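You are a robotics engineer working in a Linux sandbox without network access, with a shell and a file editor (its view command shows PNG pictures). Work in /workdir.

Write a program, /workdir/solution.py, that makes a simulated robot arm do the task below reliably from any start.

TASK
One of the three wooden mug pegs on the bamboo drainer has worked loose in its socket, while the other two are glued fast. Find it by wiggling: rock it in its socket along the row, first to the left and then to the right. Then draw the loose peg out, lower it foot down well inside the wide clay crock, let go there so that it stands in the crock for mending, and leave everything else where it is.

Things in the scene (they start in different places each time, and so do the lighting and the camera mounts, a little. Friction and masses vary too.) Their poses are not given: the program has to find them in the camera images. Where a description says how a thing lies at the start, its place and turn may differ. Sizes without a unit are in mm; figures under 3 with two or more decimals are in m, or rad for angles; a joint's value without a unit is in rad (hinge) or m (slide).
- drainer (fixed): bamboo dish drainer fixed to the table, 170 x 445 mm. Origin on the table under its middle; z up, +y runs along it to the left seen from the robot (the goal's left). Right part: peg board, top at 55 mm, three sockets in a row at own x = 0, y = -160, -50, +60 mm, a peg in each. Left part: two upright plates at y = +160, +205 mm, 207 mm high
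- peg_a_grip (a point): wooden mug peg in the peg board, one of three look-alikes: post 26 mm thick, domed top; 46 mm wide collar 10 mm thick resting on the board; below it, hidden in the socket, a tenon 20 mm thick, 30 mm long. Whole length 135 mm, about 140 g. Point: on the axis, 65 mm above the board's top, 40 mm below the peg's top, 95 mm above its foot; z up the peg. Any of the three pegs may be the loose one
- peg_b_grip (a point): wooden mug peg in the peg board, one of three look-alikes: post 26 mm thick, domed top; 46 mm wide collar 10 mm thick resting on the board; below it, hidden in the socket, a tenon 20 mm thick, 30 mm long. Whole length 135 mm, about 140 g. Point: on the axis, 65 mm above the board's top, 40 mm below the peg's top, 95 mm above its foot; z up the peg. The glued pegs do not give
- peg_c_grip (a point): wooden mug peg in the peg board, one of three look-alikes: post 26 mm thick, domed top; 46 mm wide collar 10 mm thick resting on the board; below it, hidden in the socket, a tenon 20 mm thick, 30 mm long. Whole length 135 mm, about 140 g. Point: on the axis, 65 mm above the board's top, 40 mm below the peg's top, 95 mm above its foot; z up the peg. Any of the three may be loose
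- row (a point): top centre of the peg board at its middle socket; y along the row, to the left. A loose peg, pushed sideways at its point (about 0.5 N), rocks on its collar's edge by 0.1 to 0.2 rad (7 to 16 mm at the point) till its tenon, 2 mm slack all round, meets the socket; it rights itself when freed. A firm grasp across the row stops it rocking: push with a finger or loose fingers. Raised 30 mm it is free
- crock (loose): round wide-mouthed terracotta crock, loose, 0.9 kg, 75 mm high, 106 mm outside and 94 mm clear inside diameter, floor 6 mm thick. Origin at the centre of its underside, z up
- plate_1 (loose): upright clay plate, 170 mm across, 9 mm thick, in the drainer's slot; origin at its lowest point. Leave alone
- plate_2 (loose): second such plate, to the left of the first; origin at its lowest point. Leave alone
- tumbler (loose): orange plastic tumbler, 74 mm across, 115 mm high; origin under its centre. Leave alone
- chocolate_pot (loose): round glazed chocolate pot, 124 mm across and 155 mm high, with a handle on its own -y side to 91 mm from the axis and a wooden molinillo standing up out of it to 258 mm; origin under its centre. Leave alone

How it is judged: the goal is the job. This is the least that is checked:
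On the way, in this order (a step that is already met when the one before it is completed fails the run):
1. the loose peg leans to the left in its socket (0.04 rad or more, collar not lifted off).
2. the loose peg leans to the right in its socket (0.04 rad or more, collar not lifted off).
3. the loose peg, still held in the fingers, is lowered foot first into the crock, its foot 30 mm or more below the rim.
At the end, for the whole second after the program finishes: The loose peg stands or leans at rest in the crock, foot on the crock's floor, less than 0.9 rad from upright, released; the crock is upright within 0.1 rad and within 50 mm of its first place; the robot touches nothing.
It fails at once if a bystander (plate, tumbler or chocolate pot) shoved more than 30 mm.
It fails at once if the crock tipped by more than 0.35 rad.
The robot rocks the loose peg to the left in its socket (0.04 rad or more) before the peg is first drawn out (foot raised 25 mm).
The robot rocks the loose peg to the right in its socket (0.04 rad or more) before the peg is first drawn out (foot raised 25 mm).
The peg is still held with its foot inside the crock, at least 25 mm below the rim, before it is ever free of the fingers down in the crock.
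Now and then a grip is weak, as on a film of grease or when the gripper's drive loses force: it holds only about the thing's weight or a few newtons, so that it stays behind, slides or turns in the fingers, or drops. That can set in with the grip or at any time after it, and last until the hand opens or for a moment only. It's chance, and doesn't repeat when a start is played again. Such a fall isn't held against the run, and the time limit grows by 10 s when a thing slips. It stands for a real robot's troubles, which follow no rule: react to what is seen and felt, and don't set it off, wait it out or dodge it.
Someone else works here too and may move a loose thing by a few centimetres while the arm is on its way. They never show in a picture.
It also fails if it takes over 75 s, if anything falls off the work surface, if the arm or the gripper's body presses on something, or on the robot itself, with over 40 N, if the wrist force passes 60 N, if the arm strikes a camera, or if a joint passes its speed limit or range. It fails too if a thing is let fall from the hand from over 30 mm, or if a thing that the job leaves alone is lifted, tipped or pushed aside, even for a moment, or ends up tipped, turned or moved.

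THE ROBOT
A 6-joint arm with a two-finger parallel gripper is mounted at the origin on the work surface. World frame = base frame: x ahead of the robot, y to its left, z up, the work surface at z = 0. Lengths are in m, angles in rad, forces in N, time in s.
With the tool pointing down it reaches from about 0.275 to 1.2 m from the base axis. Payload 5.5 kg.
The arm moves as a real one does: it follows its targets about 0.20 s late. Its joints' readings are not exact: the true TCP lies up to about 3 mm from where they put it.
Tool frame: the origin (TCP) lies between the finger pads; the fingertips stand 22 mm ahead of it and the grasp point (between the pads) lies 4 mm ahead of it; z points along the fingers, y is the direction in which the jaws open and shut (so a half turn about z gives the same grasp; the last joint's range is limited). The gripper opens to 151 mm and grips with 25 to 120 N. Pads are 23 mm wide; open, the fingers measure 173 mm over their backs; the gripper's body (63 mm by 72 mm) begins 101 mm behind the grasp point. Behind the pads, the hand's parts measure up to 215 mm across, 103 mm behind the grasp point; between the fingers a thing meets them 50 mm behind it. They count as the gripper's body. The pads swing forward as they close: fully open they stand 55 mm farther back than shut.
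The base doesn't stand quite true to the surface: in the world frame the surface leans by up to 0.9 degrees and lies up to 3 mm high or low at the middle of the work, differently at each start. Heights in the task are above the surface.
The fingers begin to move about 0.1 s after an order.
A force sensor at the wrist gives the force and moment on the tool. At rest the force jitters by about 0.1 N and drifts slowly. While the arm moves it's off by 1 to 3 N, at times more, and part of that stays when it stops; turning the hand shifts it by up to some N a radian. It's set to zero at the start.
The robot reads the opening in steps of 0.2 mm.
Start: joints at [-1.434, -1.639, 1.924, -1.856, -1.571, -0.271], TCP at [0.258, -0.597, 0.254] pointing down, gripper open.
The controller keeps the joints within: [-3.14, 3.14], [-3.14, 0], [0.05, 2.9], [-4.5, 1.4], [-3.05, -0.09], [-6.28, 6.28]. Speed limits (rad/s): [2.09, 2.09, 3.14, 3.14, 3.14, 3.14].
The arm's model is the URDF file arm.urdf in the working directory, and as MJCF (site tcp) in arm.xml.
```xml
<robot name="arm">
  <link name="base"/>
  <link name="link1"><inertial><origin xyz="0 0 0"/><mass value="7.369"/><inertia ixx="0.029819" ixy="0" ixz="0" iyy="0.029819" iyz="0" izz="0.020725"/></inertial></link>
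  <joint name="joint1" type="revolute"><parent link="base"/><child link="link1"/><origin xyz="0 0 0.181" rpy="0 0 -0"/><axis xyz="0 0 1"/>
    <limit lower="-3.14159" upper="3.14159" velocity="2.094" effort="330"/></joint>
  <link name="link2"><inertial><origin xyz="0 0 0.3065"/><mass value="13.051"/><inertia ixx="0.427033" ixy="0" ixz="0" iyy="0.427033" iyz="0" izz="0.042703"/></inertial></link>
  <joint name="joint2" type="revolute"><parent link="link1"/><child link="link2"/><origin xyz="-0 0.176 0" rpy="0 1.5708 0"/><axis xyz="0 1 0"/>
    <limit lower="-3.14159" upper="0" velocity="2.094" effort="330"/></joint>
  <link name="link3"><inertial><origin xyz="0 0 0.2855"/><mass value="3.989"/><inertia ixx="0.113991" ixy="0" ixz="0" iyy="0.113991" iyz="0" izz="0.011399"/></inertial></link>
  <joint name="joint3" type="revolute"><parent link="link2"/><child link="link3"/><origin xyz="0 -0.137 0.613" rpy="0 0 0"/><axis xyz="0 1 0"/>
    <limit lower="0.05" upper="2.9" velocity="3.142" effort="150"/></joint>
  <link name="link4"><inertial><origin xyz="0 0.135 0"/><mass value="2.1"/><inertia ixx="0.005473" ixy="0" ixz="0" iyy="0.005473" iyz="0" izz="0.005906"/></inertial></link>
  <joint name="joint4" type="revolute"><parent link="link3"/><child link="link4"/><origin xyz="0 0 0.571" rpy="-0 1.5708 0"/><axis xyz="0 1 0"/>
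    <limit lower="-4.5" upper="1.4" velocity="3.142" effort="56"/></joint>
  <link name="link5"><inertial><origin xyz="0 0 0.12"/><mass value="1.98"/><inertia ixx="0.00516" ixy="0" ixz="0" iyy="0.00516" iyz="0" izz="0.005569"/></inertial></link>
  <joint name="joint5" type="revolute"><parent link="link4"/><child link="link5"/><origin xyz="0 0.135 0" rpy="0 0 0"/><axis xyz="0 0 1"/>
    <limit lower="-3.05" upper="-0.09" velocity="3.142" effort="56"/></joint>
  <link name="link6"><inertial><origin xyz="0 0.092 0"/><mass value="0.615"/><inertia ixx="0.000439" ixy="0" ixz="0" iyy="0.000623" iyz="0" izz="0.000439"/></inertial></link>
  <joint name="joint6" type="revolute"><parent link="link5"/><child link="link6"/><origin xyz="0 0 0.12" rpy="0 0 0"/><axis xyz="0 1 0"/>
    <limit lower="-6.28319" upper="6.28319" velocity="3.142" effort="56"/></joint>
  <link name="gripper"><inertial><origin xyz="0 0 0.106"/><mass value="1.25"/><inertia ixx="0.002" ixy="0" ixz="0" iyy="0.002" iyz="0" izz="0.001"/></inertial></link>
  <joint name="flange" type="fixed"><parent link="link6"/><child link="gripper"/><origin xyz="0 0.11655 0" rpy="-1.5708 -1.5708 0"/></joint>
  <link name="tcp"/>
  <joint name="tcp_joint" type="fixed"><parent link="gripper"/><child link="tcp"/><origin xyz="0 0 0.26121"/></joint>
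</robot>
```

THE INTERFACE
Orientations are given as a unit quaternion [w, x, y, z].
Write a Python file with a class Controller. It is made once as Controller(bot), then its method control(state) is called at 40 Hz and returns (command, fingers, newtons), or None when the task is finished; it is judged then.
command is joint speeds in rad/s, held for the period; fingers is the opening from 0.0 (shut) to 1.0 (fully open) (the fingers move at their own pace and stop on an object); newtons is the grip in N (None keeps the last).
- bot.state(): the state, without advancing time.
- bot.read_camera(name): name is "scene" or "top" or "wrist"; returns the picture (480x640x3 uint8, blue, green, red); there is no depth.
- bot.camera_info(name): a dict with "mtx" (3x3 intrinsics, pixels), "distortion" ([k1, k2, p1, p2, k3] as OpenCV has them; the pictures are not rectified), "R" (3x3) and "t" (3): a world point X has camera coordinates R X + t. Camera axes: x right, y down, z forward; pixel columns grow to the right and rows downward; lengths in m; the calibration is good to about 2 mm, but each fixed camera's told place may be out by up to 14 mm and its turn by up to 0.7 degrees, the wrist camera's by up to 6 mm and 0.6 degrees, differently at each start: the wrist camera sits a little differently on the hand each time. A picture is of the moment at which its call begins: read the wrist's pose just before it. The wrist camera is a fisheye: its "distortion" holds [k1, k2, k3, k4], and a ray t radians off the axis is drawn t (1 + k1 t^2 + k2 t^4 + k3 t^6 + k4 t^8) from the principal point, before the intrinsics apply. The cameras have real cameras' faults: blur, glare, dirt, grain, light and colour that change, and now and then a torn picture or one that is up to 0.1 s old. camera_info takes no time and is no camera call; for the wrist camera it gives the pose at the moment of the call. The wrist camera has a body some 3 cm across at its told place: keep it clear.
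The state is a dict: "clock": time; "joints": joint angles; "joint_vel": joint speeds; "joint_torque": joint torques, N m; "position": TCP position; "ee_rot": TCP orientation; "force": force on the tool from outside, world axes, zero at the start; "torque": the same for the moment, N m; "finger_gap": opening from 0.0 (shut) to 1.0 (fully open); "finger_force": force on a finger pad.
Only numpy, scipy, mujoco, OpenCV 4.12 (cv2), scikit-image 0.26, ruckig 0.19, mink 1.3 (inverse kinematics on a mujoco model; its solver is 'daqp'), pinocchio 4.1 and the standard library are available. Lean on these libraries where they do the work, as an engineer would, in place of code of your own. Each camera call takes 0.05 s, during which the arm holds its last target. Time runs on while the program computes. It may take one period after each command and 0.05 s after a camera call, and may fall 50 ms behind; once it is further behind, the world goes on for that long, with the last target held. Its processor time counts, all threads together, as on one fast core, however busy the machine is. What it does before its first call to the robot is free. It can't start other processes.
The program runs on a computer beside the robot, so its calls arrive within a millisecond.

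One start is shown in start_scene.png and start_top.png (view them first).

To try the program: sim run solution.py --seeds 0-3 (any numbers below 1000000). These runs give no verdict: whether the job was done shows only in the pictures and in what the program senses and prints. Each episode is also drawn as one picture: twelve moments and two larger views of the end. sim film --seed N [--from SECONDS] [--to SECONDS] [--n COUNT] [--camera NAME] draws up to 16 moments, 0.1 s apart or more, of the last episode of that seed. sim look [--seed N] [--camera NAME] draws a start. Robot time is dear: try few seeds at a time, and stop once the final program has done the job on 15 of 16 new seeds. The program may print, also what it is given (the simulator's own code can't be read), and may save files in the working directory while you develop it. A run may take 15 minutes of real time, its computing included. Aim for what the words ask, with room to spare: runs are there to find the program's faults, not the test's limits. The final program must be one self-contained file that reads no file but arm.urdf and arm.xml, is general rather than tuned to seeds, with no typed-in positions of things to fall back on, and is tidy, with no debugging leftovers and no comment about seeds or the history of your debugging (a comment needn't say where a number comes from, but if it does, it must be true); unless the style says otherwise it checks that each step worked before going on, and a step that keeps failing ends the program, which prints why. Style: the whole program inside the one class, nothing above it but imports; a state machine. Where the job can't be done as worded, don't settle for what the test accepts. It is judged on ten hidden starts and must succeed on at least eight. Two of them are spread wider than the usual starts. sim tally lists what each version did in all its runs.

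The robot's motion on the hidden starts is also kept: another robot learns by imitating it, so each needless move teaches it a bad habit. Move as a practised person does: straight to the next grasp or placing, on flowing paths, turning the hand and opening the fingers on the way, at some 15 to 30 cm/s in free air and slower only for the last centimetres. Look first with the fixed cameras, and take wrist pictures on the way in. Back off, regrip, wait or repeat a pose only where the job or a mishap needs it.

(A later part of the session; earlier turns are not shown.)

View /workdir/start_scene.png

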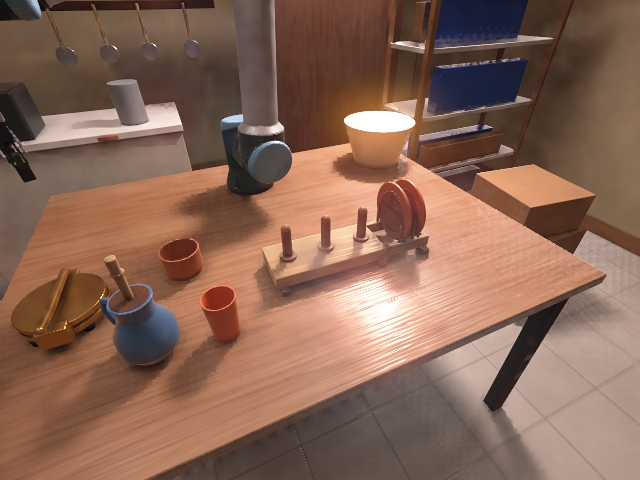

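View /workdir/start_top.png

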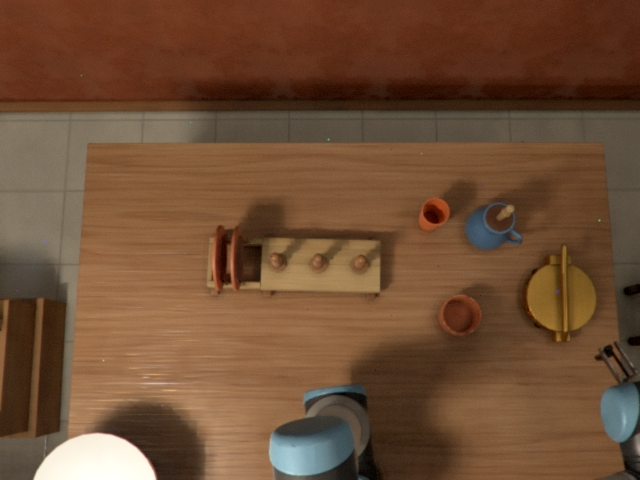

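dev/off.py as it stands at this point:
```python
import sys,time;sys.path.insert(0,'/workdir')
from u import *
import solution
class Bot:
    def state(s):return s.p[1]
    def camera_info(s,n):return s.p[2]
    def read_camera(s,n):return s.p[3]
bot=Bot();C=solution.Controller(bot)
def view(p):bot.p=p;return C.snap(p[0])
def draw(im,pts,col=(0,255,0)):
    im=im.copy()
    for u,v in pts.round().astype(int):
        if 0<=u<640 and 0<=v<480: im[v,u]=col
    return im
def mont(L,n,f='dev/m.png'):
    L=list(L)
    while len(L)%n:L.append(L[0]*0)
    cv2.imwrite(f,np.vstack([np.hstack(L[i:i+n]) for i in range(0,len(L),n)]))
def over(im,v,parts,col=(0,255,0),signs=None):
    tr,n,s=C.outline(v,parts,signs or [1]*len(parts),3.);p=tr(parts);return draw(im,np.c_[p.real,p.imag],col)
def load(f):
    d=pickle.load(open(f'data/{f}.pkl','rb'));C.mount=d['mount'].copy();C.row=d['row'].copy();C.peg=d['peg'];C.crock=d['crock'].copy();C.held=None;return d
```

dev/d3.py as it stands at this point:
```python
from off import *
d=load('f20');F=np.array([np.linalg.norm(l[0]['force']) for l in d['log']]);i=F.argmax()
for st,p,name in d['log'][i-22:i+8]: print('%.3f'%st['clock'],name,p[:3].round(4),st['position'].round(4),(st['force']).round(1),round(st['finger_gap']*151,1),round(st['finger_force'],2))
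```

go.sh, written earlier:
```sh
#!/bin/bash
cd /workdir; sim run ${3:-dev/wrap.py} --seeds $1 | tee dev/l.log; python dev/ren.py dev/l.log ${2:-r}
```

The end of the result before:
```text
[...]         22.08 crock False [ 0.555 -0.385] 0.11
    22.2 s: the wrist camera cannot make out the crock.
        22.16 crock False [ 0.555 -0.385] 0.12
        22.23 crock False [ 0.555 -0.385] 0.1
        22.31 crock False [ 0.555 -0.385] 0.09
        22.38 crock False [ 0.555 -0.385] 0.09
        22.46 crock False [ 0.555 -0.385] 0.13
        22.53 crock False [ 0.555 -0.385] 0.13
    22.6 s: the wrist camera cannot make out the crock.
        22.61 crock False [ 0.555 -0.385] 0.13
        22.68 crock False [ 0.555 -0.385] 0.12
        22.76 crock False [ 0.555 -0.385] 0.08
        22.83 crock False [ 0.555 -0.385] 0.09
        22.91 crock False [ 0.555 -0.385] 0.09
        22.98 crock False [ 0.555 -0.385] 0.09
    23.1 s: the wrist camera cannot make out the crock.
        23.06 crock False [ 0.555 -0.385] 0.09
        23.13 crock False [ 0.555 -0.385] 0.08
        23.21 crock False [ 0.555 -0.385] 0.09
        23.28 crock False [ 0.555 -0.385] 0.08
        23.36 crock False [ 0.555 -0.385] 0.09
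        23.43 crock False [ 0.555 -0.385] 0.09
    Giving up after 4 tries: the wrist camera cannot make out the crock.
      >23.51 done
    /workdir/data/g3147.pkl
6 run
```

```bash
cd /workdir; cat > dev/d3.py <<'E'
from off import *
for f,t0 in(('f24',3.6),('f21',3.4)):
  d=load(f);print(C.row,C.over_peg(.138))
  for st,p,name in d['log']:
    if t0-.75<st['clock']<t0+.2: print('%.3f'%st['clock'],name,p[:3].round(4),st['position'].round(4),(st['force']).round(1),round(st['finger_force'],2))
d=load('f27');L=[p[3] for p in d['pics'] if p[4] in('carry','pick_up')][0:5]
mont(L,3)
E
python dev/d3.py;  sim film --seed 23 --from 13.6 --to 19.2 --n 12 --camera wrist
```

View /workdir/dev/m.png

```text
[0.6131 0.0051 0.052  0.01  ] [0.612  0.1151 0.135  0.01   0.    ]
2.875 straddle [ 0.6042 -0.0912  0.1838] [ 0.5975 -0.0891  0.2042] [-0.   0.6  0.7] 0.0
2.900 straddle [ 0.6048 -0.0919  0.1805] [ 0.5986 -0.089   0.2026] [-0.2  0.2  0.7] 0.0
2.925 straddle [ 0.6053 -0.0925  0.1772] [ 0.5995 -0.089   0.2008] [0.3 0.5 0.9] 0.0
2.950 straddle [ 0.6059 -0.0932  0.1739] [ 0.6004 -0.0892  0.1986] [0.3 0.  1.2] 0.0
2.975 straddle [ 0.6064 -0.0939  0.1706] [ 0.6012 -0.0895  0.1962] [0.5 0.1 0.4] 0.0
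3.000 straddle [ 0.607  -0.0945  0.1672] [ 0.6019 -0.0899  0.1936] [0.3 0.5 0.3] 0.0
3.025 straddle [ 0.6075 -0.0952  0.1639] [ 0.6026 -0.0904  0.1908] [ 0.2 -0.   0.7] 0.0
3.050 straddle [ 0.608  -0.0958  0.1606] [ 0.6032 -0.0909  0.1879] [ 0.4 -0.   0.8] 0.0
3.075 straddle [ 0.609  -0.0972  0.154 ] [ 0.6038 -0.0913  0.1849] [ 0.4 -0.1 -0.2] 0.0
3.150 straddle [ 0.6099 -0.0986  0.1474] [ 0.6056 -0.093   0.1756] [ 0.3 -0.7 -0.7] 0.0
3.175 straddle [ 0.6104 -0.0993  0.1442] [ 0.606  -0.0936  0.1727] [-2.3 -1.5  9.1] 5.31
3.200 straddle [ 0.6066 -0.0944  0.1704] [ 0.6066 -0.0944  0.1704] [-5.6 -7.2 19.2] 8.16
3.225 straddle [ 0.6067 -0.0945  0.1706] [ 0.6075 -0.0955  0.1682] [-3.2 -9.  16.5] 6.65
3.250 straddle [ 0.6068 -0.0946  0.1712] [ 0.6084 -0.0964  0.1655] [-5.6 -7.7 30.6] 17.61
3.275 straddle [ 0.607  -0.0949  0.1723] [ 0.6091 -0.0971  0.1632] [ 2.2 -5.   2.5] 3.0
3.300 straddle [ 0.6074 -0.0954  0.174 ] [ 0.6086 -0.097   0.1613] [ 1.9 -9.4 -0.1] 4.48
3.325 straddle [ 0.6078 -0.096   0.1763] [ 0.6081 -0.0969  0.1611] [  6.6 -10.6  -6.5] 5.19
3.350 straddle [ 0.6084 -0.0968  0.1791] [ 0.6078 -0.0967  0.162 ] [  2.2 -13.1 -10.2] 6.45
3.375 straddle [ 0.609  -0.0976  0.1823] [ 0.6074 -0.0965  0.1632] [  1.  -13.7 -10.2] 6.83
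3.400 straddle [ 0.6097 -0.0986  0.1857] [ 0.6072 -0.0965  0.1648] [  0.8 -12.6  -8.8] 6.26
3.425 straddle [ 0.6104 -0.0995  0.1891] [ 0.6072 -0.0965  0.1666] [-0.9 -9.4 -4.6] 3.64
3.450 straddle [ 0.6111 -0.1004  0.1924] [ 0.6073 -0.0965  0.1687] [-0.8 -2.7 -1.1] 0.97
3.475 straddle [ 0.6117 -0.1012  0.1953] [ 0.6076 -0.0964  0.171 ] [-0.4  0.2 -0.7] 0.0
3.500 straddle [ 0.6121 -0.1018  0.1977] [ 0.6079 -0.0965  0.1734] [-0.9  0.1 -0.9] 0.0
3.525 straddle [ 0.6125 -0.1023  0.1996] [ 0.6083 -0.0969  0.176 ] [-0.9 -0.4 -0.6] 0.0
3.550 straddle [ 0.6128 -0.1027  0.2009] [ 0.6088 -0.0974  0.1788] [-0.3 -0.6 -0.7] 0.0
3.575 straddle [ 0.6129 -0.1029  0.2016] [ 0.6093 -0.098   0.1817] [-0.1  0.1 -0.5] 0.0
3.600 approach [ 0.613 -0.103  0.202] [ 0.6098 -0.0987  0.1845] [-0.2 -0.5  0.3] 0.0
3.675 straddle [ 0.613  -0.103   0.2017] [ 0.6113 -0.1006  0.1922] [-0.1  0.4  0.5] 0.0
3.750 straddle [ 0.613  -0.103   0.1997] [ 0.6124 -0.1019  0.1972] [-0.3 -0.1  0.5] 0.0
3.775 straddle [ 0.613  -0.1031  0.1978] [ 0.6125 -0.1021  0.1983] [-0.  -0.   0.3] 0.0
3.800 straddle [ 0.613  -0.1031  0.1954] [ 0.6127 -0.1023  0.1991] [-0.  -0.   0.5] 0.0
[ 0.5092 -0.0209  0.0515 -0.19  ] [ 0.5092 -0.0209  0.1345 -0.19    0.    ]
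2.675 straddle [ 0.4958 -0.1076  0.1955] [ 0.4946 -0.1128  0.2018] [ 0.   0.4 -0. ] 0.0
2.700 straddle [ 0.4955 -0.1084  0.1933] [ 0.4948 -0.1118  0.2013] [ 0.5  0.3 -0.3] 0.0
2.725 straddle [ 0.4952 -0.1093  0.1906] [ 0.495  -0.111   0.2009] [-0.1  0.3 -0. ] 0.0
2.750 straddle [ 0.4949 -0.1102  0.1875] [ 0.4952 -0.1102  0.2004] [-0.1  0.9  0.3] 0.0
2.775 straddle [ 0.4946 -0.1111  0.1842] [ 0.4954 -0.1097  0.1998] [0.  1.2 0.6] 0.0
2.800 straddle [ 0.4943 -0.112   0.1808] [ 0.4956 -0.1094  0.1988] [-0.2  0.7  0.6] 0.0
2.825 straddle [ 0.494  -0.1129  0.1775] [ 0.4956 -0.1092  0.1977] [0.6 0.5 1. ] 0.0
2.850 straddle [ 0.4936 -0.1138  0.1741] [ 0.4956 -0.1093  0.1961] [0.3 0.6 0.8] 0.0
2.875 straddle [ 0.4933 -0.1147  0.1708] [ 0.4955 -0.1096  0.1943] [0.3 0.6 0.4] 0.0
2.900 straddle [ 0.493  -0.1156  0.1674] [ 0.4954 -0.1099  0.1921] [0.4 0.2 0.2] 0.0
2.925 straddle [ 0.4927 -0.1165  0.1641] [ 0.4952 -0.1104  0.1897] [-0.1  0.1  0.2] 0.0
2.950 straddle [ 0.4924 -0.1174  0.1607] [ 0.4949 -0.1109  0.187 ] [-0.3  0.4  0.4] 0.0
2.975 straddle [ 0.4917 -0.1193  0.1542] [ 0.4947 -0.1115  0.1843] [-0.6 -0.2  0.5] 0.0
3.050 straddle [ 0.4943 -0.1145  0.1763] [ 0.4944 -0.1144  0.1761] [-1.  -8.3 18.8] 9.44
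3.075 straddle [ 0.4941 -0.1149  0.1769] [ 0.4946 -0.1158  0.174 ] [ -1.9 -11.3  21.8] 9.94
3.100 straddle [ 0.4938 -0.1155  0.178 ] [ 0.4946 -0.1168  0.1719] [ -1.1 -11.7  17.1] 7.94
3.125 straddle [ 0.4934 -0.1164  0.1797] [ 0.4946 -0.1176  0.1701] [-3.2 -9.7 29.4] 20.66
3.150 straddle [ 0.4928 -0.1176  0.182 ] [ 0.4945 -0.1177  0.1695] [  6.9 -15.2  -1.4] 7.4
3.175 straddle [ 0.4921 -0.1191  0.1846] [ 0.4941 -0.1175  0.1694] [  5.8 -17.6  -8.5] 8.14
3.200 straddle [ 0.4914 -0.1207  0.1875] [ 0.4937 -0.1173  0.1701] [  1.4 -17.6 -11.7] 8.54
3.225 straddle [ 0.4907 -0.1223  0.1904] [ 0.4932 -0.1172  0.1711] [ -0.8 -15.1 -10.7] 7.51
3.250 straddle [ 0.4899 -0.1238  0.1931] [ 0.4929 -0.1171  0.1726] [-0.6 -6.3 -3.9] 3.29
3.275 straddle [ 0.4893 -0.1251  0.1955] [ 0.4928 -0.1171  0.1745] [ 0.7  0.  -0.7] 0.36
3.300 straddle [ 0.4888 -0.1261  0.1975] [ 0.4927 -0.1174  0.1766] [ 0.6  0.5 -0.3] 0.0
3.325 straddle [ 0.4885 -0.1269  0.1988] [ 0.4924 -0.118   0.1789] [ 0.2  0.2 -0.4] 0.0
3.350 straddle [ 0.4883 -0.1273  0.1996] [ 0.4921 -0.1189  0.1813] [ 0.6  0.1 -0.3] 0.0
3.375 approach [ 0.4882 -0.1275  0.2   ] [ 0.4917 -0.1199  0.1838] [ 0.   0.2 -0.2] 0.0
3.450 straddle [ 0.4882 -0.1275  0.1996] [ 0.4905 -0.123   0.1907] [-0.5  0.5  0.5] 0.0
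3.525 straddle [ 0.4882 -0.1275  0.1976] [ 0.4895 -0.1253  0.1954] [-0.6 -0.   0.3] 0.0
3.550 straddle [ 0.4883 -0.1274  0.1957] [ 0.4893 -0.1258  0.1964] [-0.3  0.3  0.5] 0.0
3.575 straddle [ 0.4883 -0.1274  0.1932] [ 0.4891 -0.1262  0.1972] [-0.   0.1  0.5] 0.0
picture: /workdir/pics/part_1_23.png
```

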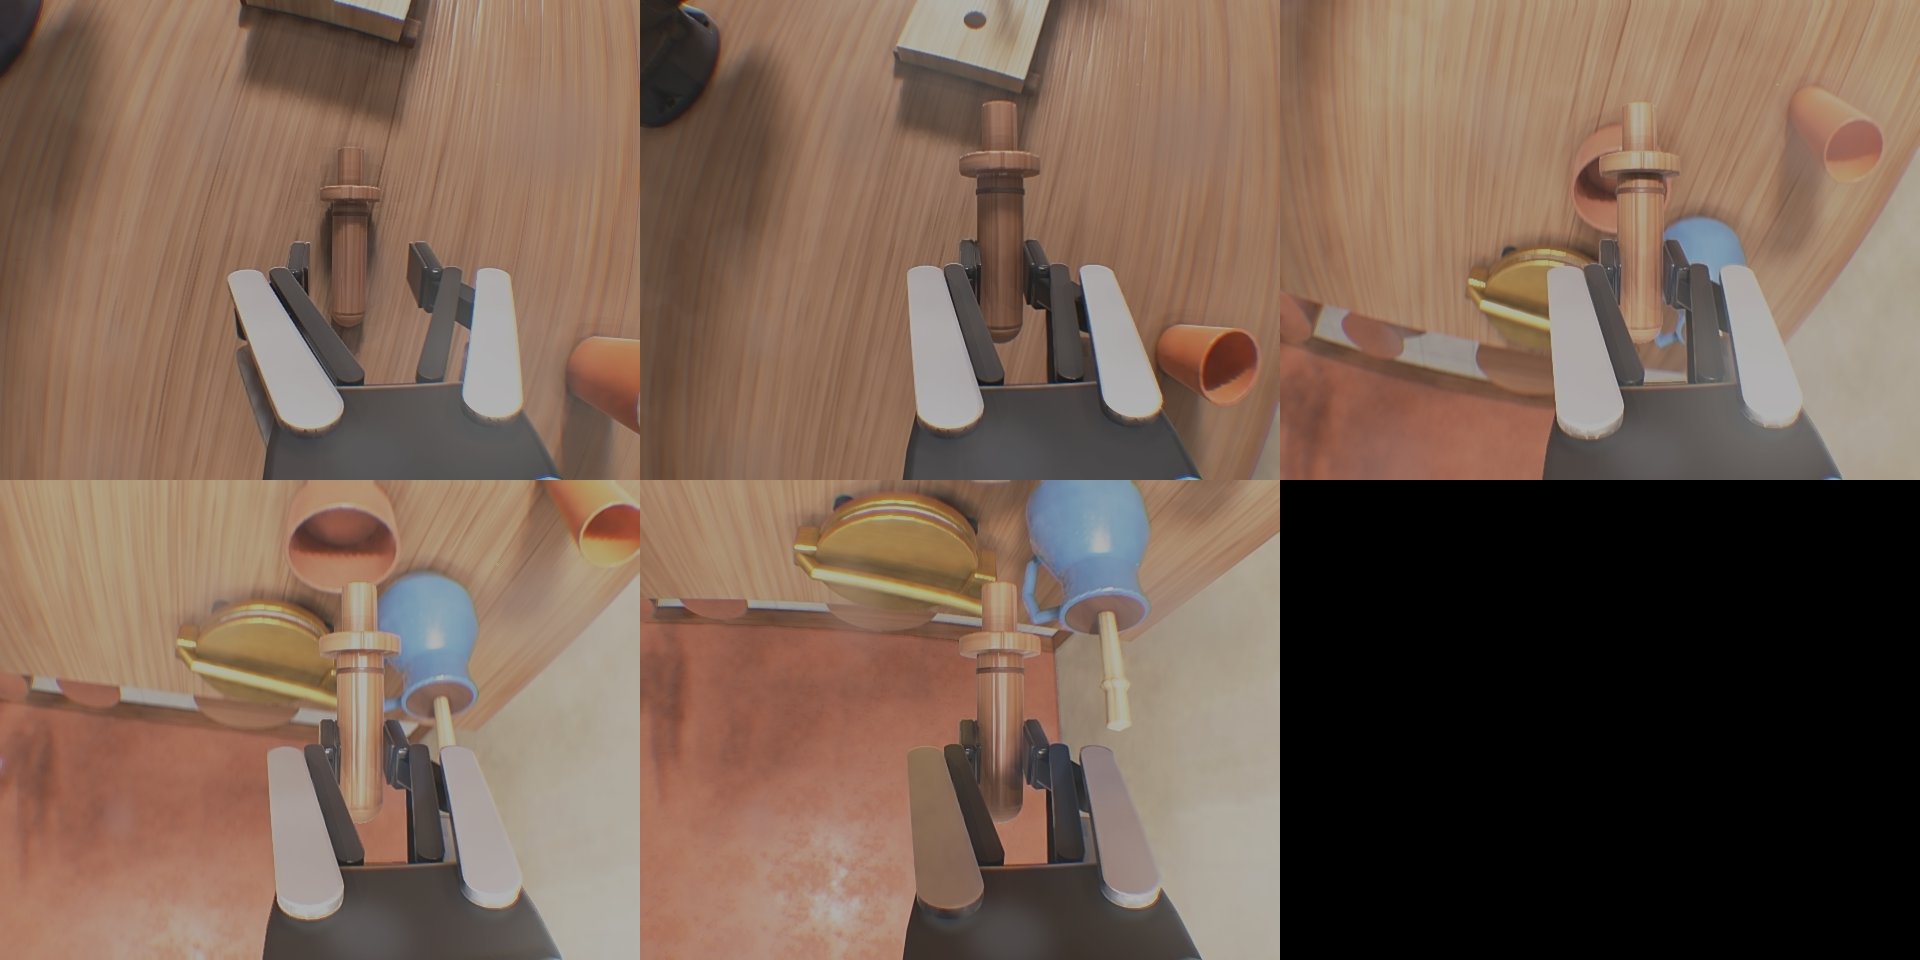

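```bash
cd /workdir && cat -n solution.py | sed -n 1,430p
```

```bash
cd /workdir && cat -n solution.py | sed -n '431,$p'
```

```bash
cd /workdir/dev && for f in ed.py go.sh wrap.py drop.py slip.py off.py prof.py d.py; do echo "=== $f"; cat $f; done; ls data | tr '\n' ' '
```

```text
     1	import collections
     2	import itertools
     3	
     4	import cv2
     5	import mink
     6	import mujoco
     7	import numpy as np
     8	import ruckig
     9	from scipy import fft
    10	from scipy.spatial.transform import Rotation
    11	
    12	
    13	class Controller:
    14	    """Finds the loose mug peg by rocking it between loose fingers and stands it in the crock.
    15	
    16	    A state machine. Each state is a generator that yields once a control period and returns the next state:
    17	
    18	        survey > approach > straddle > wiggle > grasp > draw > carry > lower > release > done
    19	                            straddle < pass_on < wiggle         (the peg is glued)
    20	                     straddle < search < put_back < draw        (the grip is weak)
    21	                     carry < pick_up < search                   (the peg has fallen)
    22	
    23	    A hand pose is (x, y, z, yaw, tilt), the tilt being about the jaws' axis. A peg's pose is (foot, axis).
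    24	    """
    25	
    26	    DT = 0.025
    27	    TRIES = 4
    28	
    29	    # The hand
    30	    STROKE = 0.151
    31	    LINK = 0.0793
    32	    TIP = 0.022
    33	    GRASP_POINT = np.array([0.0, 0.0, 0.004])
    34	    WRIST_BACK = 0.378
    35	
    36	    # The things; the board's corners are given from its middle socket
    37	    BOARD_TOP = 0.055
    38	    BOARD = ((-0.070, 0.070), (-0.165, 0.160))
    39	    PLATES = ((-0.085, 0.085), (0.200, 0.265), (0.0, 0.152))
    40	    PITCH = 0.110
    41	    TENON = 0.030
    42	    POST = 0.026
    43	    DOME = 0.122
    44	    CROCK_RIM = 0.075
    45	    CROCK_RADIUS = 0.053
    46	    CROCK_INSIDE = 0.047
    47	    CROCK_FLOOR = 0.006
    48	    LYING = np.pi / 2 + 0.12
    49	    UP = np.array([0.0, 0.0, 1.0])
    50	
    51	    # Heights above the table: of the TCP, but of the peg's foot for CARRY
    52	    LOOK = 0.250
    53	    HOVER = 0.205
    54	    WIGGLE = 0.138
    55	    GRIP = 0.122
    56	    CARRY = 0.135
    57	    LOOSE_GAP = 0.040
    58	    LEAST_GIVE = 0.003
    59	
    60	    # The least match that counts as a peg, and the handicap of one seen end on, whose short outline fits more by chance
    61	    PEG_MATCH = 0.40
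    62	    END_ON = 0.20
    63	
    64	    # Weights on log blue, green and red under which a thing is darker than what surrounds it
    65	    WOOD = (0.0, 1.4, -1.0)
    66	    CLAY = (0.0, 1.0, -1.0)
    67	    BLUE = (-1.0, 0.0, 1.0)
    68	    BLACK = (0.0, 0.0, 1.0)
    69	
    70	    # Plans on which things are searched for: of the whole table, and of what lies under the hand
    71	    CELL = 0.004
    72	    TABLE_PLAN = (216, 360)
    73	    TABLE_CENTRE = (0.58, 0.0)
    74	    HAND_PLAN = (144, 180)
    75	    PEG_PLANE = 0.025
    76	
    77	    def __init__(self, bot):
    78	        cv2.setNumThreads(1)
    79	        self.bot = bot
    80	        self.arm = mink.Configuration(mujoco.MjModel.from_xml_path("arm.xml"))
    81	        self.task = mink.FrameTask("tcp", "site", position_cost=1.0, orientation_cost=0.5)
    82	        self.otg = ruckig.Ruckig(5, self.DT)
    83	        self.plan = ruckig.InputParameter(5)
    84	        self.step = ruckig.OutputParameter(5)
    85	        self.plan.synchronization = ruckig.Synchronization.Phase
    86	        self.plan.max_acceleration = [0.9, 0.9, 0.9, 3.0, 2.5]
    87	        self.plan.max_jerk = [12.0, 12.0, 12.0, 40.0, 30.0]
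    88	        self.log_table = np.log(np.arange(256, dtype=np.float32) + 8)
    89	        self.make_shapes()
    90	
    91	        self.gap, self.grip = self.STROKE, 30.0
    92	        self.mount = np.zeros(3)    # correction to the wrist camera's told place, tool axes
    93	        self.row = None             # the middle socket's x, y, z and the row's yaw
    94	        self.peg = -1               # the socket at hand: -1 right, 0 middle, 1 left
    95	        self.rocked = False
    96	        self.held = None            # the peg in the fingers: length below the grasp point, offset, angle
    97	        self.lowered = False
    98	        self.owed = 0               # periods that the setpoint has to make up, having stood still for a picture
    99	        self.failures = collections.Counter()
   100	        self.state, self.activity = None, None
   101	
   102	    def control(self, state):
   103	        self.sense(state)
   104	        if self.state is None:
   105	            self.arm.update(state["joints"])
   106	            self.plan.current_position = [*self.tcp, np.arctan2(self.rot[1, 0], self.rot[0, 0]), 0.0]
   107	            self.aim(self.setpoint, 0.1)
   108	            self.enter("survey")
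   109	        if self.held is not None:
   110	            self.last_place = self.tcp[:2]
   111	            if self.opening < self.POST - 0.008:
   112	                self.held = None
   113	                self.enter("release" if self.lowered else self.retry("search", "the peg slipped out of the fingers"))
   114	        if self.clock > self.deadline:
   115	            print(f"Giving up: the step '{self.state}' does not come to an end.")
   116	            return None
   117	        while self.state != "done":
   118	            try:
   119	                next(self.activity)
   120	                return self.servo(), self.gap / self.STROKE, self.grip
   121	            except StopIteration as end:
   122	                self.enter(end.value)
   123	        return None
   124	
   125	    def enter(self, state):
   126	        self.state, self.deadline = state, self.clock + 25.0
   127	        self.activity = None if state == "done" else getattr(self, state)()
   128	
   129	    def retry(self, state, reason):
   130	        self.failures[reason] += 1
   131	        if self.failures[reason] >= self.TRIES:
   132	            print(f"Giving up after {self.TRIES} tries: {reason}.")
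   133	            return "done"
   134	        print(f"{self.clock:.1f} s: {reason}.")
   135	        return state
   136	
   137	    # ------------------------------------------------------------------ states
   138	
   139	    def survey(self):
   140	        """Find the things from above, and the wrist camera's true place from where it sees the fingers."""
   141	        yield
   142	        top = self.snap("top")
   143	        board = self.search_table(top, self.WOOD, self.BOARD_TOP, self.board_templates)[0]
   144	        crock = self.search_table(top, self.CLAY, self.CROCK_RIM, self.crock_templates)[0]
   145	        pot = self.search_table(top, self.BLUE, 0.06, self.pot_templates)[0]
   146	        rims = self.search_table(top, self.CLAY, 0.11, self.tumbler_templates, count=6)
   147	        shift, fingers = self.fit_mount(self.snap("wrist"))
   148	        if min(board[0], crock[0], fingers) < 0.35:
   149	            return self.retry("survey", "the drainer, the crock or the fingers cannot be made out")
   150	        self.mount += shift
   151	        self.row = np.array([*board[1], self.BOARD_TOP, board[2]])
   152	        self.crock, self.pot = crock[1], pot[1]
   153	        self.tumbler = next((place for _, place, _ in rims if self.span(place, self.crock) > 0.07
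   154	                             and self.span(place, self.pot) > 0.08), rims[0][1])
   155	        return "approach"
   156	
   157	    def approach(self):
   158	        """Go to the first peg, correcting the row's place from the wrist on the way in."""
   159	        self.gap = self.LOOSE_GAP
   160	        told = self.row[:2].copy()
   161	        for via in self.skirt([(self.pot, 0.15)], self.over_peg(0)):
   162	            yield from self.move([*via, self.LOOK, self.row[3], 0], 0.29, 0.08)
   163	        if not (yield from self.close_in(lambda: self.over_peg(self.HOVER), self.see_row, 0.29)):
   164	            return self.retry("approach", "the wrist camera cannot make out the pegs")
   165	        error = self.row[:2] - told
   166	        self.crock, self.pot, self.tumbler = self.crock + error, self.pot + error, self.tumbler + error
   167	        return "straddle"
   168	
   169	    def straddle(self):
   170	        """Come down with a finger either side of the peg, the jaws along the row."""
   171	        height = self.GRIP if self.rocked else self.WIGGLE
   172	        self.aim(self.over_peg(height), 0.14)
   173	        while self.tcp[2] > self.table + self.HOVER - 0.015:
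   174	            yield
   175	        self.see_row(span=0.006, level=self.row[2])
   176	        if not (yield from self.descend(self.over_peg(height), 0.14)):
   177	            yield from self.move(self.over_peg(self.HOVER), 0.15)
   178	            return self.retry("approach", "a finger struck the peg")
   179	        self.middle = 0.0
   180	        return "grasp" if self.rocked else "wiggle"
   181	
   182	    def wiggle(self):
   183	        """Push the peg to the left and, if it gives, to the right, measuring how far it gives."""
   184	        touch, left = yield from self.push(1)
   185	        if touch is not None and left - touch < self.LEAST_GIVE:
   186	            return "pass_on"
   187	        if touch is not None:
   188	            yield from self.move(self.over_peg(self.WIGGLE, touch - 0.012), 0.04, 0.002)
   189	            touch, right = yield from self.push(-1)
   190	            if touch is not None and touch - right > self.LEAST_GIVE:
   191	                self.rocked, self.middle, self.last_place = True, (left + right) / 2, self.tcp[:2]
   192	                return "grasp"
   193	        yield from self.leave_peg()
   194	        return self.retry("approach", "the peg was not felt to rock both ways")
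   195	
   196	    def pass_on(self):
   197	        """Hop from a glued peg to the next."""
   198	        yield from self.leave_peg()
   199	        if self.peg == 1:
   200	            self.peg = -1
   201	            return self.retry("approach", "none of the pegs gave")
   202	        self.peg += 1
   203	        yield from self.move(self.over_peg(self.HOVER), 0.25, 0.012)
   204	        return "straddle"
   205	
   206	    def grasp(self):
   207	        """Let the peg right itself and take hold of it."""
   208	        yield from self.move(self.over_peg(self.setpoint[2] - self.table, self.middle), 0.05, 0.008)
   209	        yield from self.move(self.over_peg(self.GRIP, self.middle), 0.06)
   210	        yield from self.settle(0.004)
   211	        if not (yield from self.close_fingers()):
   212	            return self.retry("search", "the fingers closed on nothing")
   213	        self.held = np.array([self.tcp[2] - self.GRASP_POINT[2] - self.row[2] + self.TENON, 0.0, 0.0])
   214	        self.see_held(self.snap("wrist"), free=[1], least=0.2)
   215	        return "draw"
   216	
   217	    def draw(self):
   218	        """Pull the peg straight out, checking that it comes along."""
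   219	        length = self.held[0]
   220	        self.aim(self.over_peg(self.GRIP + 0.055, self.middle), 0.10)
   221	        while self.tcp[2] < self.table + self.GRIP + 0.020:
   222	            if self.force[2] - self.rest[2] < -25:
   223	                self.halt()
   224	                return self.retry("put_back", "the peg sticks in its socket")
   225	            yield
   226	        self.see_held(self.snap("wrist"))
   227	        if self.held[0] - length > 0.008 or self.pad_force < self.grip / 3:
   228	            return self.retry("put_back", "the grip is weak")
   229	        yield from self.move(self.over_peg(self.CARRY + self.held[0], self.middle), 0.20, 0.060)
   230	        self.yaw, self.lean = self.row[3], 0.0
   231	        glued = [(self.socket(k), 0.065) for k in range(self.peg - 1, -2, -1)]
   232	        self.route = self.skirt([*glued, (self.tumbler, 0.095), (self.pot, 0.14)], self.crock)
   233	        self.height = self.CARRY
   234	        return "carry"
   235	
   236	    def put_back(self):
   237	        """Seat the peg again and let go, for a fresh grip."""
   238	        self.held = None
   239	        yield from self.touch_down(self.over_peg(self.GRIP, self.middle), 0.025)
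   240	        self.gap = self.LOOSE_GAP
   241	        yield from self.pause(0.4)
   242	        if self.fit_peg(self.snap("wrist"), self.seated(self.peg))[0] > self.PEG_MATCH:
   243	            return "grasp"
   244	        return "search"
   245	
   246	    def carry(self):
   247	        """Take the peg round the glued ones to the crock, which is looked at again on the way in."""
   248	        for via in self.route:
   249	            yield from self.move([*via, *self.over_crock(self.height)[2:]], 0.26, 0.035)
   250	        self.route = []
   251	        if self.over_crock(self.height)[4] < -0.3:
   252	            # Tilted this way the hand hides the crock, which was seen while searching for the peg
   253	            yield from self.move(self.over_crock(self.height), 0.26, 0.005)
   254	        elif not (yield from self.close_in(lambda: self.over_crock(self.height), self.see_crock, 0.26)):
   255	            return self.retry("carry", "the wrist camera cannot make out the crock")
   256	        return "lower"
   257	
   258	    def lower(self):
   259	        """Lower the peg foot first until it is felt to stand on the crock's floor."""
   260	        self.aim(self.over_crock(self.CROCK_FLOOR + 0.011), 0.14)
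   261	        while self.foot_height() > self.CROCK_RIM + 0.045:
   262	            yield
   263	        expected = self.crock
   264	        self.see_crock()
   265	        if self.span(self.crock, expected) > 0.012:
   266	            return self.retry("carry", "the crock has moved")
   267	        if (yield from self.descend(self.over_crock(self.CROCK_FLOOR + 0.011), 0.14, within=0.045)):
   268	            self.see_held(self.snap("wrist"))
   269	            yield from self.touch_down(self.over_crock(self.CROCK_FLOOR), 0.011)
   270	        if not self.lowered:
   271	            yield from self.move(self.over_crock(self.height), 0.12)
   272	            return self.retry("carry", "the peg met the crock's rim")
   273	        return "release"
   274	
   275	    def release(self):
   276	        """Let go, rise clear and check that the peg is in the crock."""
   277	        expected = None if self.held is None else self.held_pose(self.tcp, self.rot, self.held)
   278	        self.held, self.gap = None, 0.046
   279	        yield from self.pause(0.3)
   280	        yield from self.move([*self.setpoint[:2], self.table + self.HOVER, *self.setpoint[3:]], 0.16)
   281	        yield from self.settle(0.008)
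   282	        if expected is not None:
   283	            match, (_, axis) = self.fit_peg(self.snap("wrist"), expected)
   284	            if match > self.PEG_MATCH and axis[2] > np.cos(0.12):
   285	                print(f"Done: the {('right', 'middle', 'left')[self.peg + 1]} peg was loose and stands in the crock.")
   286	                return "done"
   287	        return "search"
   288	
   289	    def search(self):
   290	        """Find a peg that is out of the fingers, once it has come to rest."""
   291	        self.gap = self.LOOSE_GAP
   292	        if self.span(self.tcp, self.socket(self.peg)) < 0.02:
   293	            yield from self.move(self.over_peg(self.HOVER), 0.15)
   294	            yield from self.pause(0.4)
   295	            if self.fit_peg(self.snap("wrist"), self.seated(self.peg))[0] > self.PEG_MATCH:
   296	                return "straddle"
   297	        yield from self.move([*self.setpoint[:2], self.table + self.LOOK, *self.setpoint[3:]], 0.2, 0.04)
   298	        for x, y in ((-0.03, 0), (-0.16, -0.04), (0.10, -0.04), (-0.04, -0.17), (-0.04, 0.15)):
   299	            spot = self.last_place + (x, y)
   300	            spot *= max(1.0, 0.31 / np.linalg.norm(spot))
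   301	            yield from self.move([*spot, self.table + self.LOOK + 0.04, self.row[3], 0], 0.22)
   302	            yield from self.settle(0.002)
   303	            self.fallen = yield from self.watch_peg()
   304	            if self.fallen is None:
   305	                continue
   306	            foot, axis = self.fallen
   307	            self.last_place = (foot + 0.065 * axis)[:2]
   308	            if self.lowered and self.span(foot, self.crock) < self.CROCK_RADIUS and axis[2] > np.cos(0.9):
   309	                print("Done: the loose peg is at rest in the crock.")
   310	                return "done"
   311	            self.lowered = False
   312	            if np.linalg.norm(foot - self.seated(self.peg)[0]) < 0.012:
   313	                yield from self.move(self.over_peg(self.HOVER), 0.2, 0.004)
   314	                return "straddle"
   315	            return "pick_up"
   316	        return self.retry("search", "the fallen peg cannot be found")
   317	
   318	    def pick_up(self):
   319	        """Take the fallen peg with the hand tilted, so that tilting it back stands the peg up."""
   320	        for looks in range(4):
   321	            choice = self.plan_grasp(*self.fallen)
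   322	            if choice is None:
   323	                return self.retry("search", "there is no room to take hold of the fallen peg")
   324	            pose, self.gap = choice
   325	            if looks and np.abs(pose - self.setpoint)[3:].max() < 0.2:
   326	                break
   327	            yield from self.move([*self.setpoint[:2], self.table + self.LOOK, *self.setpoint[3:]], 0.2, 0.05)
   328	            yield from self.move([*pose[:2], self.table + self.LOOK, *pose[3:]], 0.22, 0.01)
   329	            yield from self.move(pose + [0, 0, 0.08, 0, 0], 0.15)
   330	            yield from self.settle(0.003)
   331	            match, self.fallen = self.fit_peg(self.snap("wrist"), self.fallen, span=0.021)
   332	            if match < 0.8 * self.PEG_MATCH:
   333	                return self.retry("search", "the fallen peg is not where it was seen")
   334	        else:
   335	            return self.retry("search", "the fallen peg does not keep still")
   336	        if (yield from self.touch_down(self.advanced(pose, self.reach(self.POST) - self.reach(self.gap)), 0.012, overrun=0.0)):
   337	            yield from self.move(self.setpoint + [0, 0, 0.003, 0, 0], 0.05)
   338	        yield from self.settle(0.002)
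   339	        if not (yield from self.close_fingers()):
   340	            return self.retry("search", "the fingers closed on nothing")
   341	        foot, axis = self.rot.T @ (self.fallen[0] - self.tcp) - self.GRASP_POINT, self.rot.T @ self.fallen[1]
   342	        angle = np.arctan2(axis[0], -axis[2])
   343	        self.held = np.array([-foot @ axis, foot @ [np.cos(angle), 0, np.sin(angle)], angle])
   344	        in_crock = self.span(self.fallen[0], self.crock) < self.CROCK_RADIUS
   345	        self.height, self.route = (self.CARRY if in_crock else 0.20), []
   346	        yield from self.move([*pose[:2], self.table + self.height + 0.09, *pose[3:]], 0.16, 0.04)
   347	        self.see_held(self.snap("wrist"))
   348	        self.yaw, self.lean = self.plan_placing()
   349	        return "carry"
   350	
   351	    # ------------------------------------------------------------------ steps within states
   352	
   353	    def close_in(self, target, look, speed):
   354	        """Head for target(), which look() corrects, until two pictures agree on it; one may be stale or torn."""
   355	        seen = []
   356	        for distance in (0.13, 0.035, 0.010, 0.004, 0.004, 0.004):
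   357	            self.aim(target(), speed)
   358	            while self.span(self.tcp, target()) > distance or self.turn_left() > 4 * distance:
   359	                yield
   360	            if look():
   361	                if any(self.span(target(), place) < 0.0045 for place in seen):
   362	                    return True
   363	                seen.append(target())
   364	            yield from self.pause(0.05)
   365	        return False
   366	
   367	    def push(self, side):
   368	        """Move along the row until the peg resists. Returns where a pad first touched it and where it stopped."""
   369	        along = self.spin(self.row[3])[:, 1]
   370	        self.aim(self.over_peg(self.WIGGLE, side * 0.030), 0.016)
   371	        touch, end = None, self.clock + 4.0
   372	        while self.pad_force > 0.1 and side < 0 and self.clock < end:
   373	            yield
   374	        while True:
   375	            at = (self.tcp - self.over_peg(0)[:3]) @ along
   376	            if touch is None and self.pad_force > 0.1:
   377	                touch = at
   378	            if self.pad_force > 2.5 or side * at > 0.028 or self.clock > end:
   379	                self.halt()
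   380	                return touch, at
   381	            yield
   382	
   383	    def leave_peg(self):
   384	        yield from self.move(self.over_peg(self.WIGGLE + 0.003), 0.08, 0.004)
   385	        yield from self.move(self.over_peg(self.HOVER), 0.20, 0.025)
   386	
   387	    def close_fingers(self):
   388	        """Close on the peg, backing the hand off by as much as the pads swing forward. True if the peg is held."""
   389	        self.rest, start, gap = self.force, np.array(self.plan.target_position), self.gap
   390	        while self.gap > self.POST + 0.004:
   391	            self.gap -= 0.0016
   392	            self.aim(self.advanced(start, self.reach(gap) - self.reach(self.gap)), 0.05)
   393	            yield
   394	        self.gap, end = 0.0, self.clock + 0.8
   395	        while self.pad_force < self.grip / 2 and self.clock < end:
   396	            yield
   397	        yield
   398	        return abs(self.opening - self.POST) < 0.005
   399	
   400	    def descend(self, pose, speed, within=0.006):
   401	        """Move down to a pose. False if the hand is stopped on the way."""
   402	        self.aim(pose, speed)
   403	        rest = self.force[2]
   404	        while self.tcp[2] > pose[2] + within:
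   405	            if self.force[2] - rest > 10:
   406	                self.halt()
   407	                return False
   408	            yield
   409	        return True
   410	
   411	    def touch_down(self, pose, slow, overrun=0.014):
   412	        """Move down to about a pose, the last part slowly, and stop at a contact. True if there was one."""
   413	        forces = collections.deque([self.force[2]] * 8, maxlen=8)
   414	        self.aim(pose + [0, 0, slow, 0, 0], 0.14)
   415	        while self.tcp[2] > pose[2] - overrun + 0.001:
   416	            if self.setpoint[2] < pose[2] + slow + 0.002:
   417	                self.aim(pose - [0, 0, overrun, 0, 0], 0.018)
   418	            if self.held is not None and self.pad_force > 0.05 and self.foot_height() < self.CROCK_RIM - 0.040:
   419	                self.lowered = True
   420	            creeping = self.tcp[2] < pose[2] + slow + 0.003
   421	            if self.force[2] - np.mean(list(forces)[:5]) > (2.5 if creeping else 8.0):
   422	                self.halt()
   423	                return True
   424	            forces.append(self.force[2])
   425	            yield
   426	        return False
   427	
   428	    def watch_peg(self):
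   429	        """The pose of the fallen peg once two pictures agree on it, or None."""
   430	        last, misses = None, 0
```

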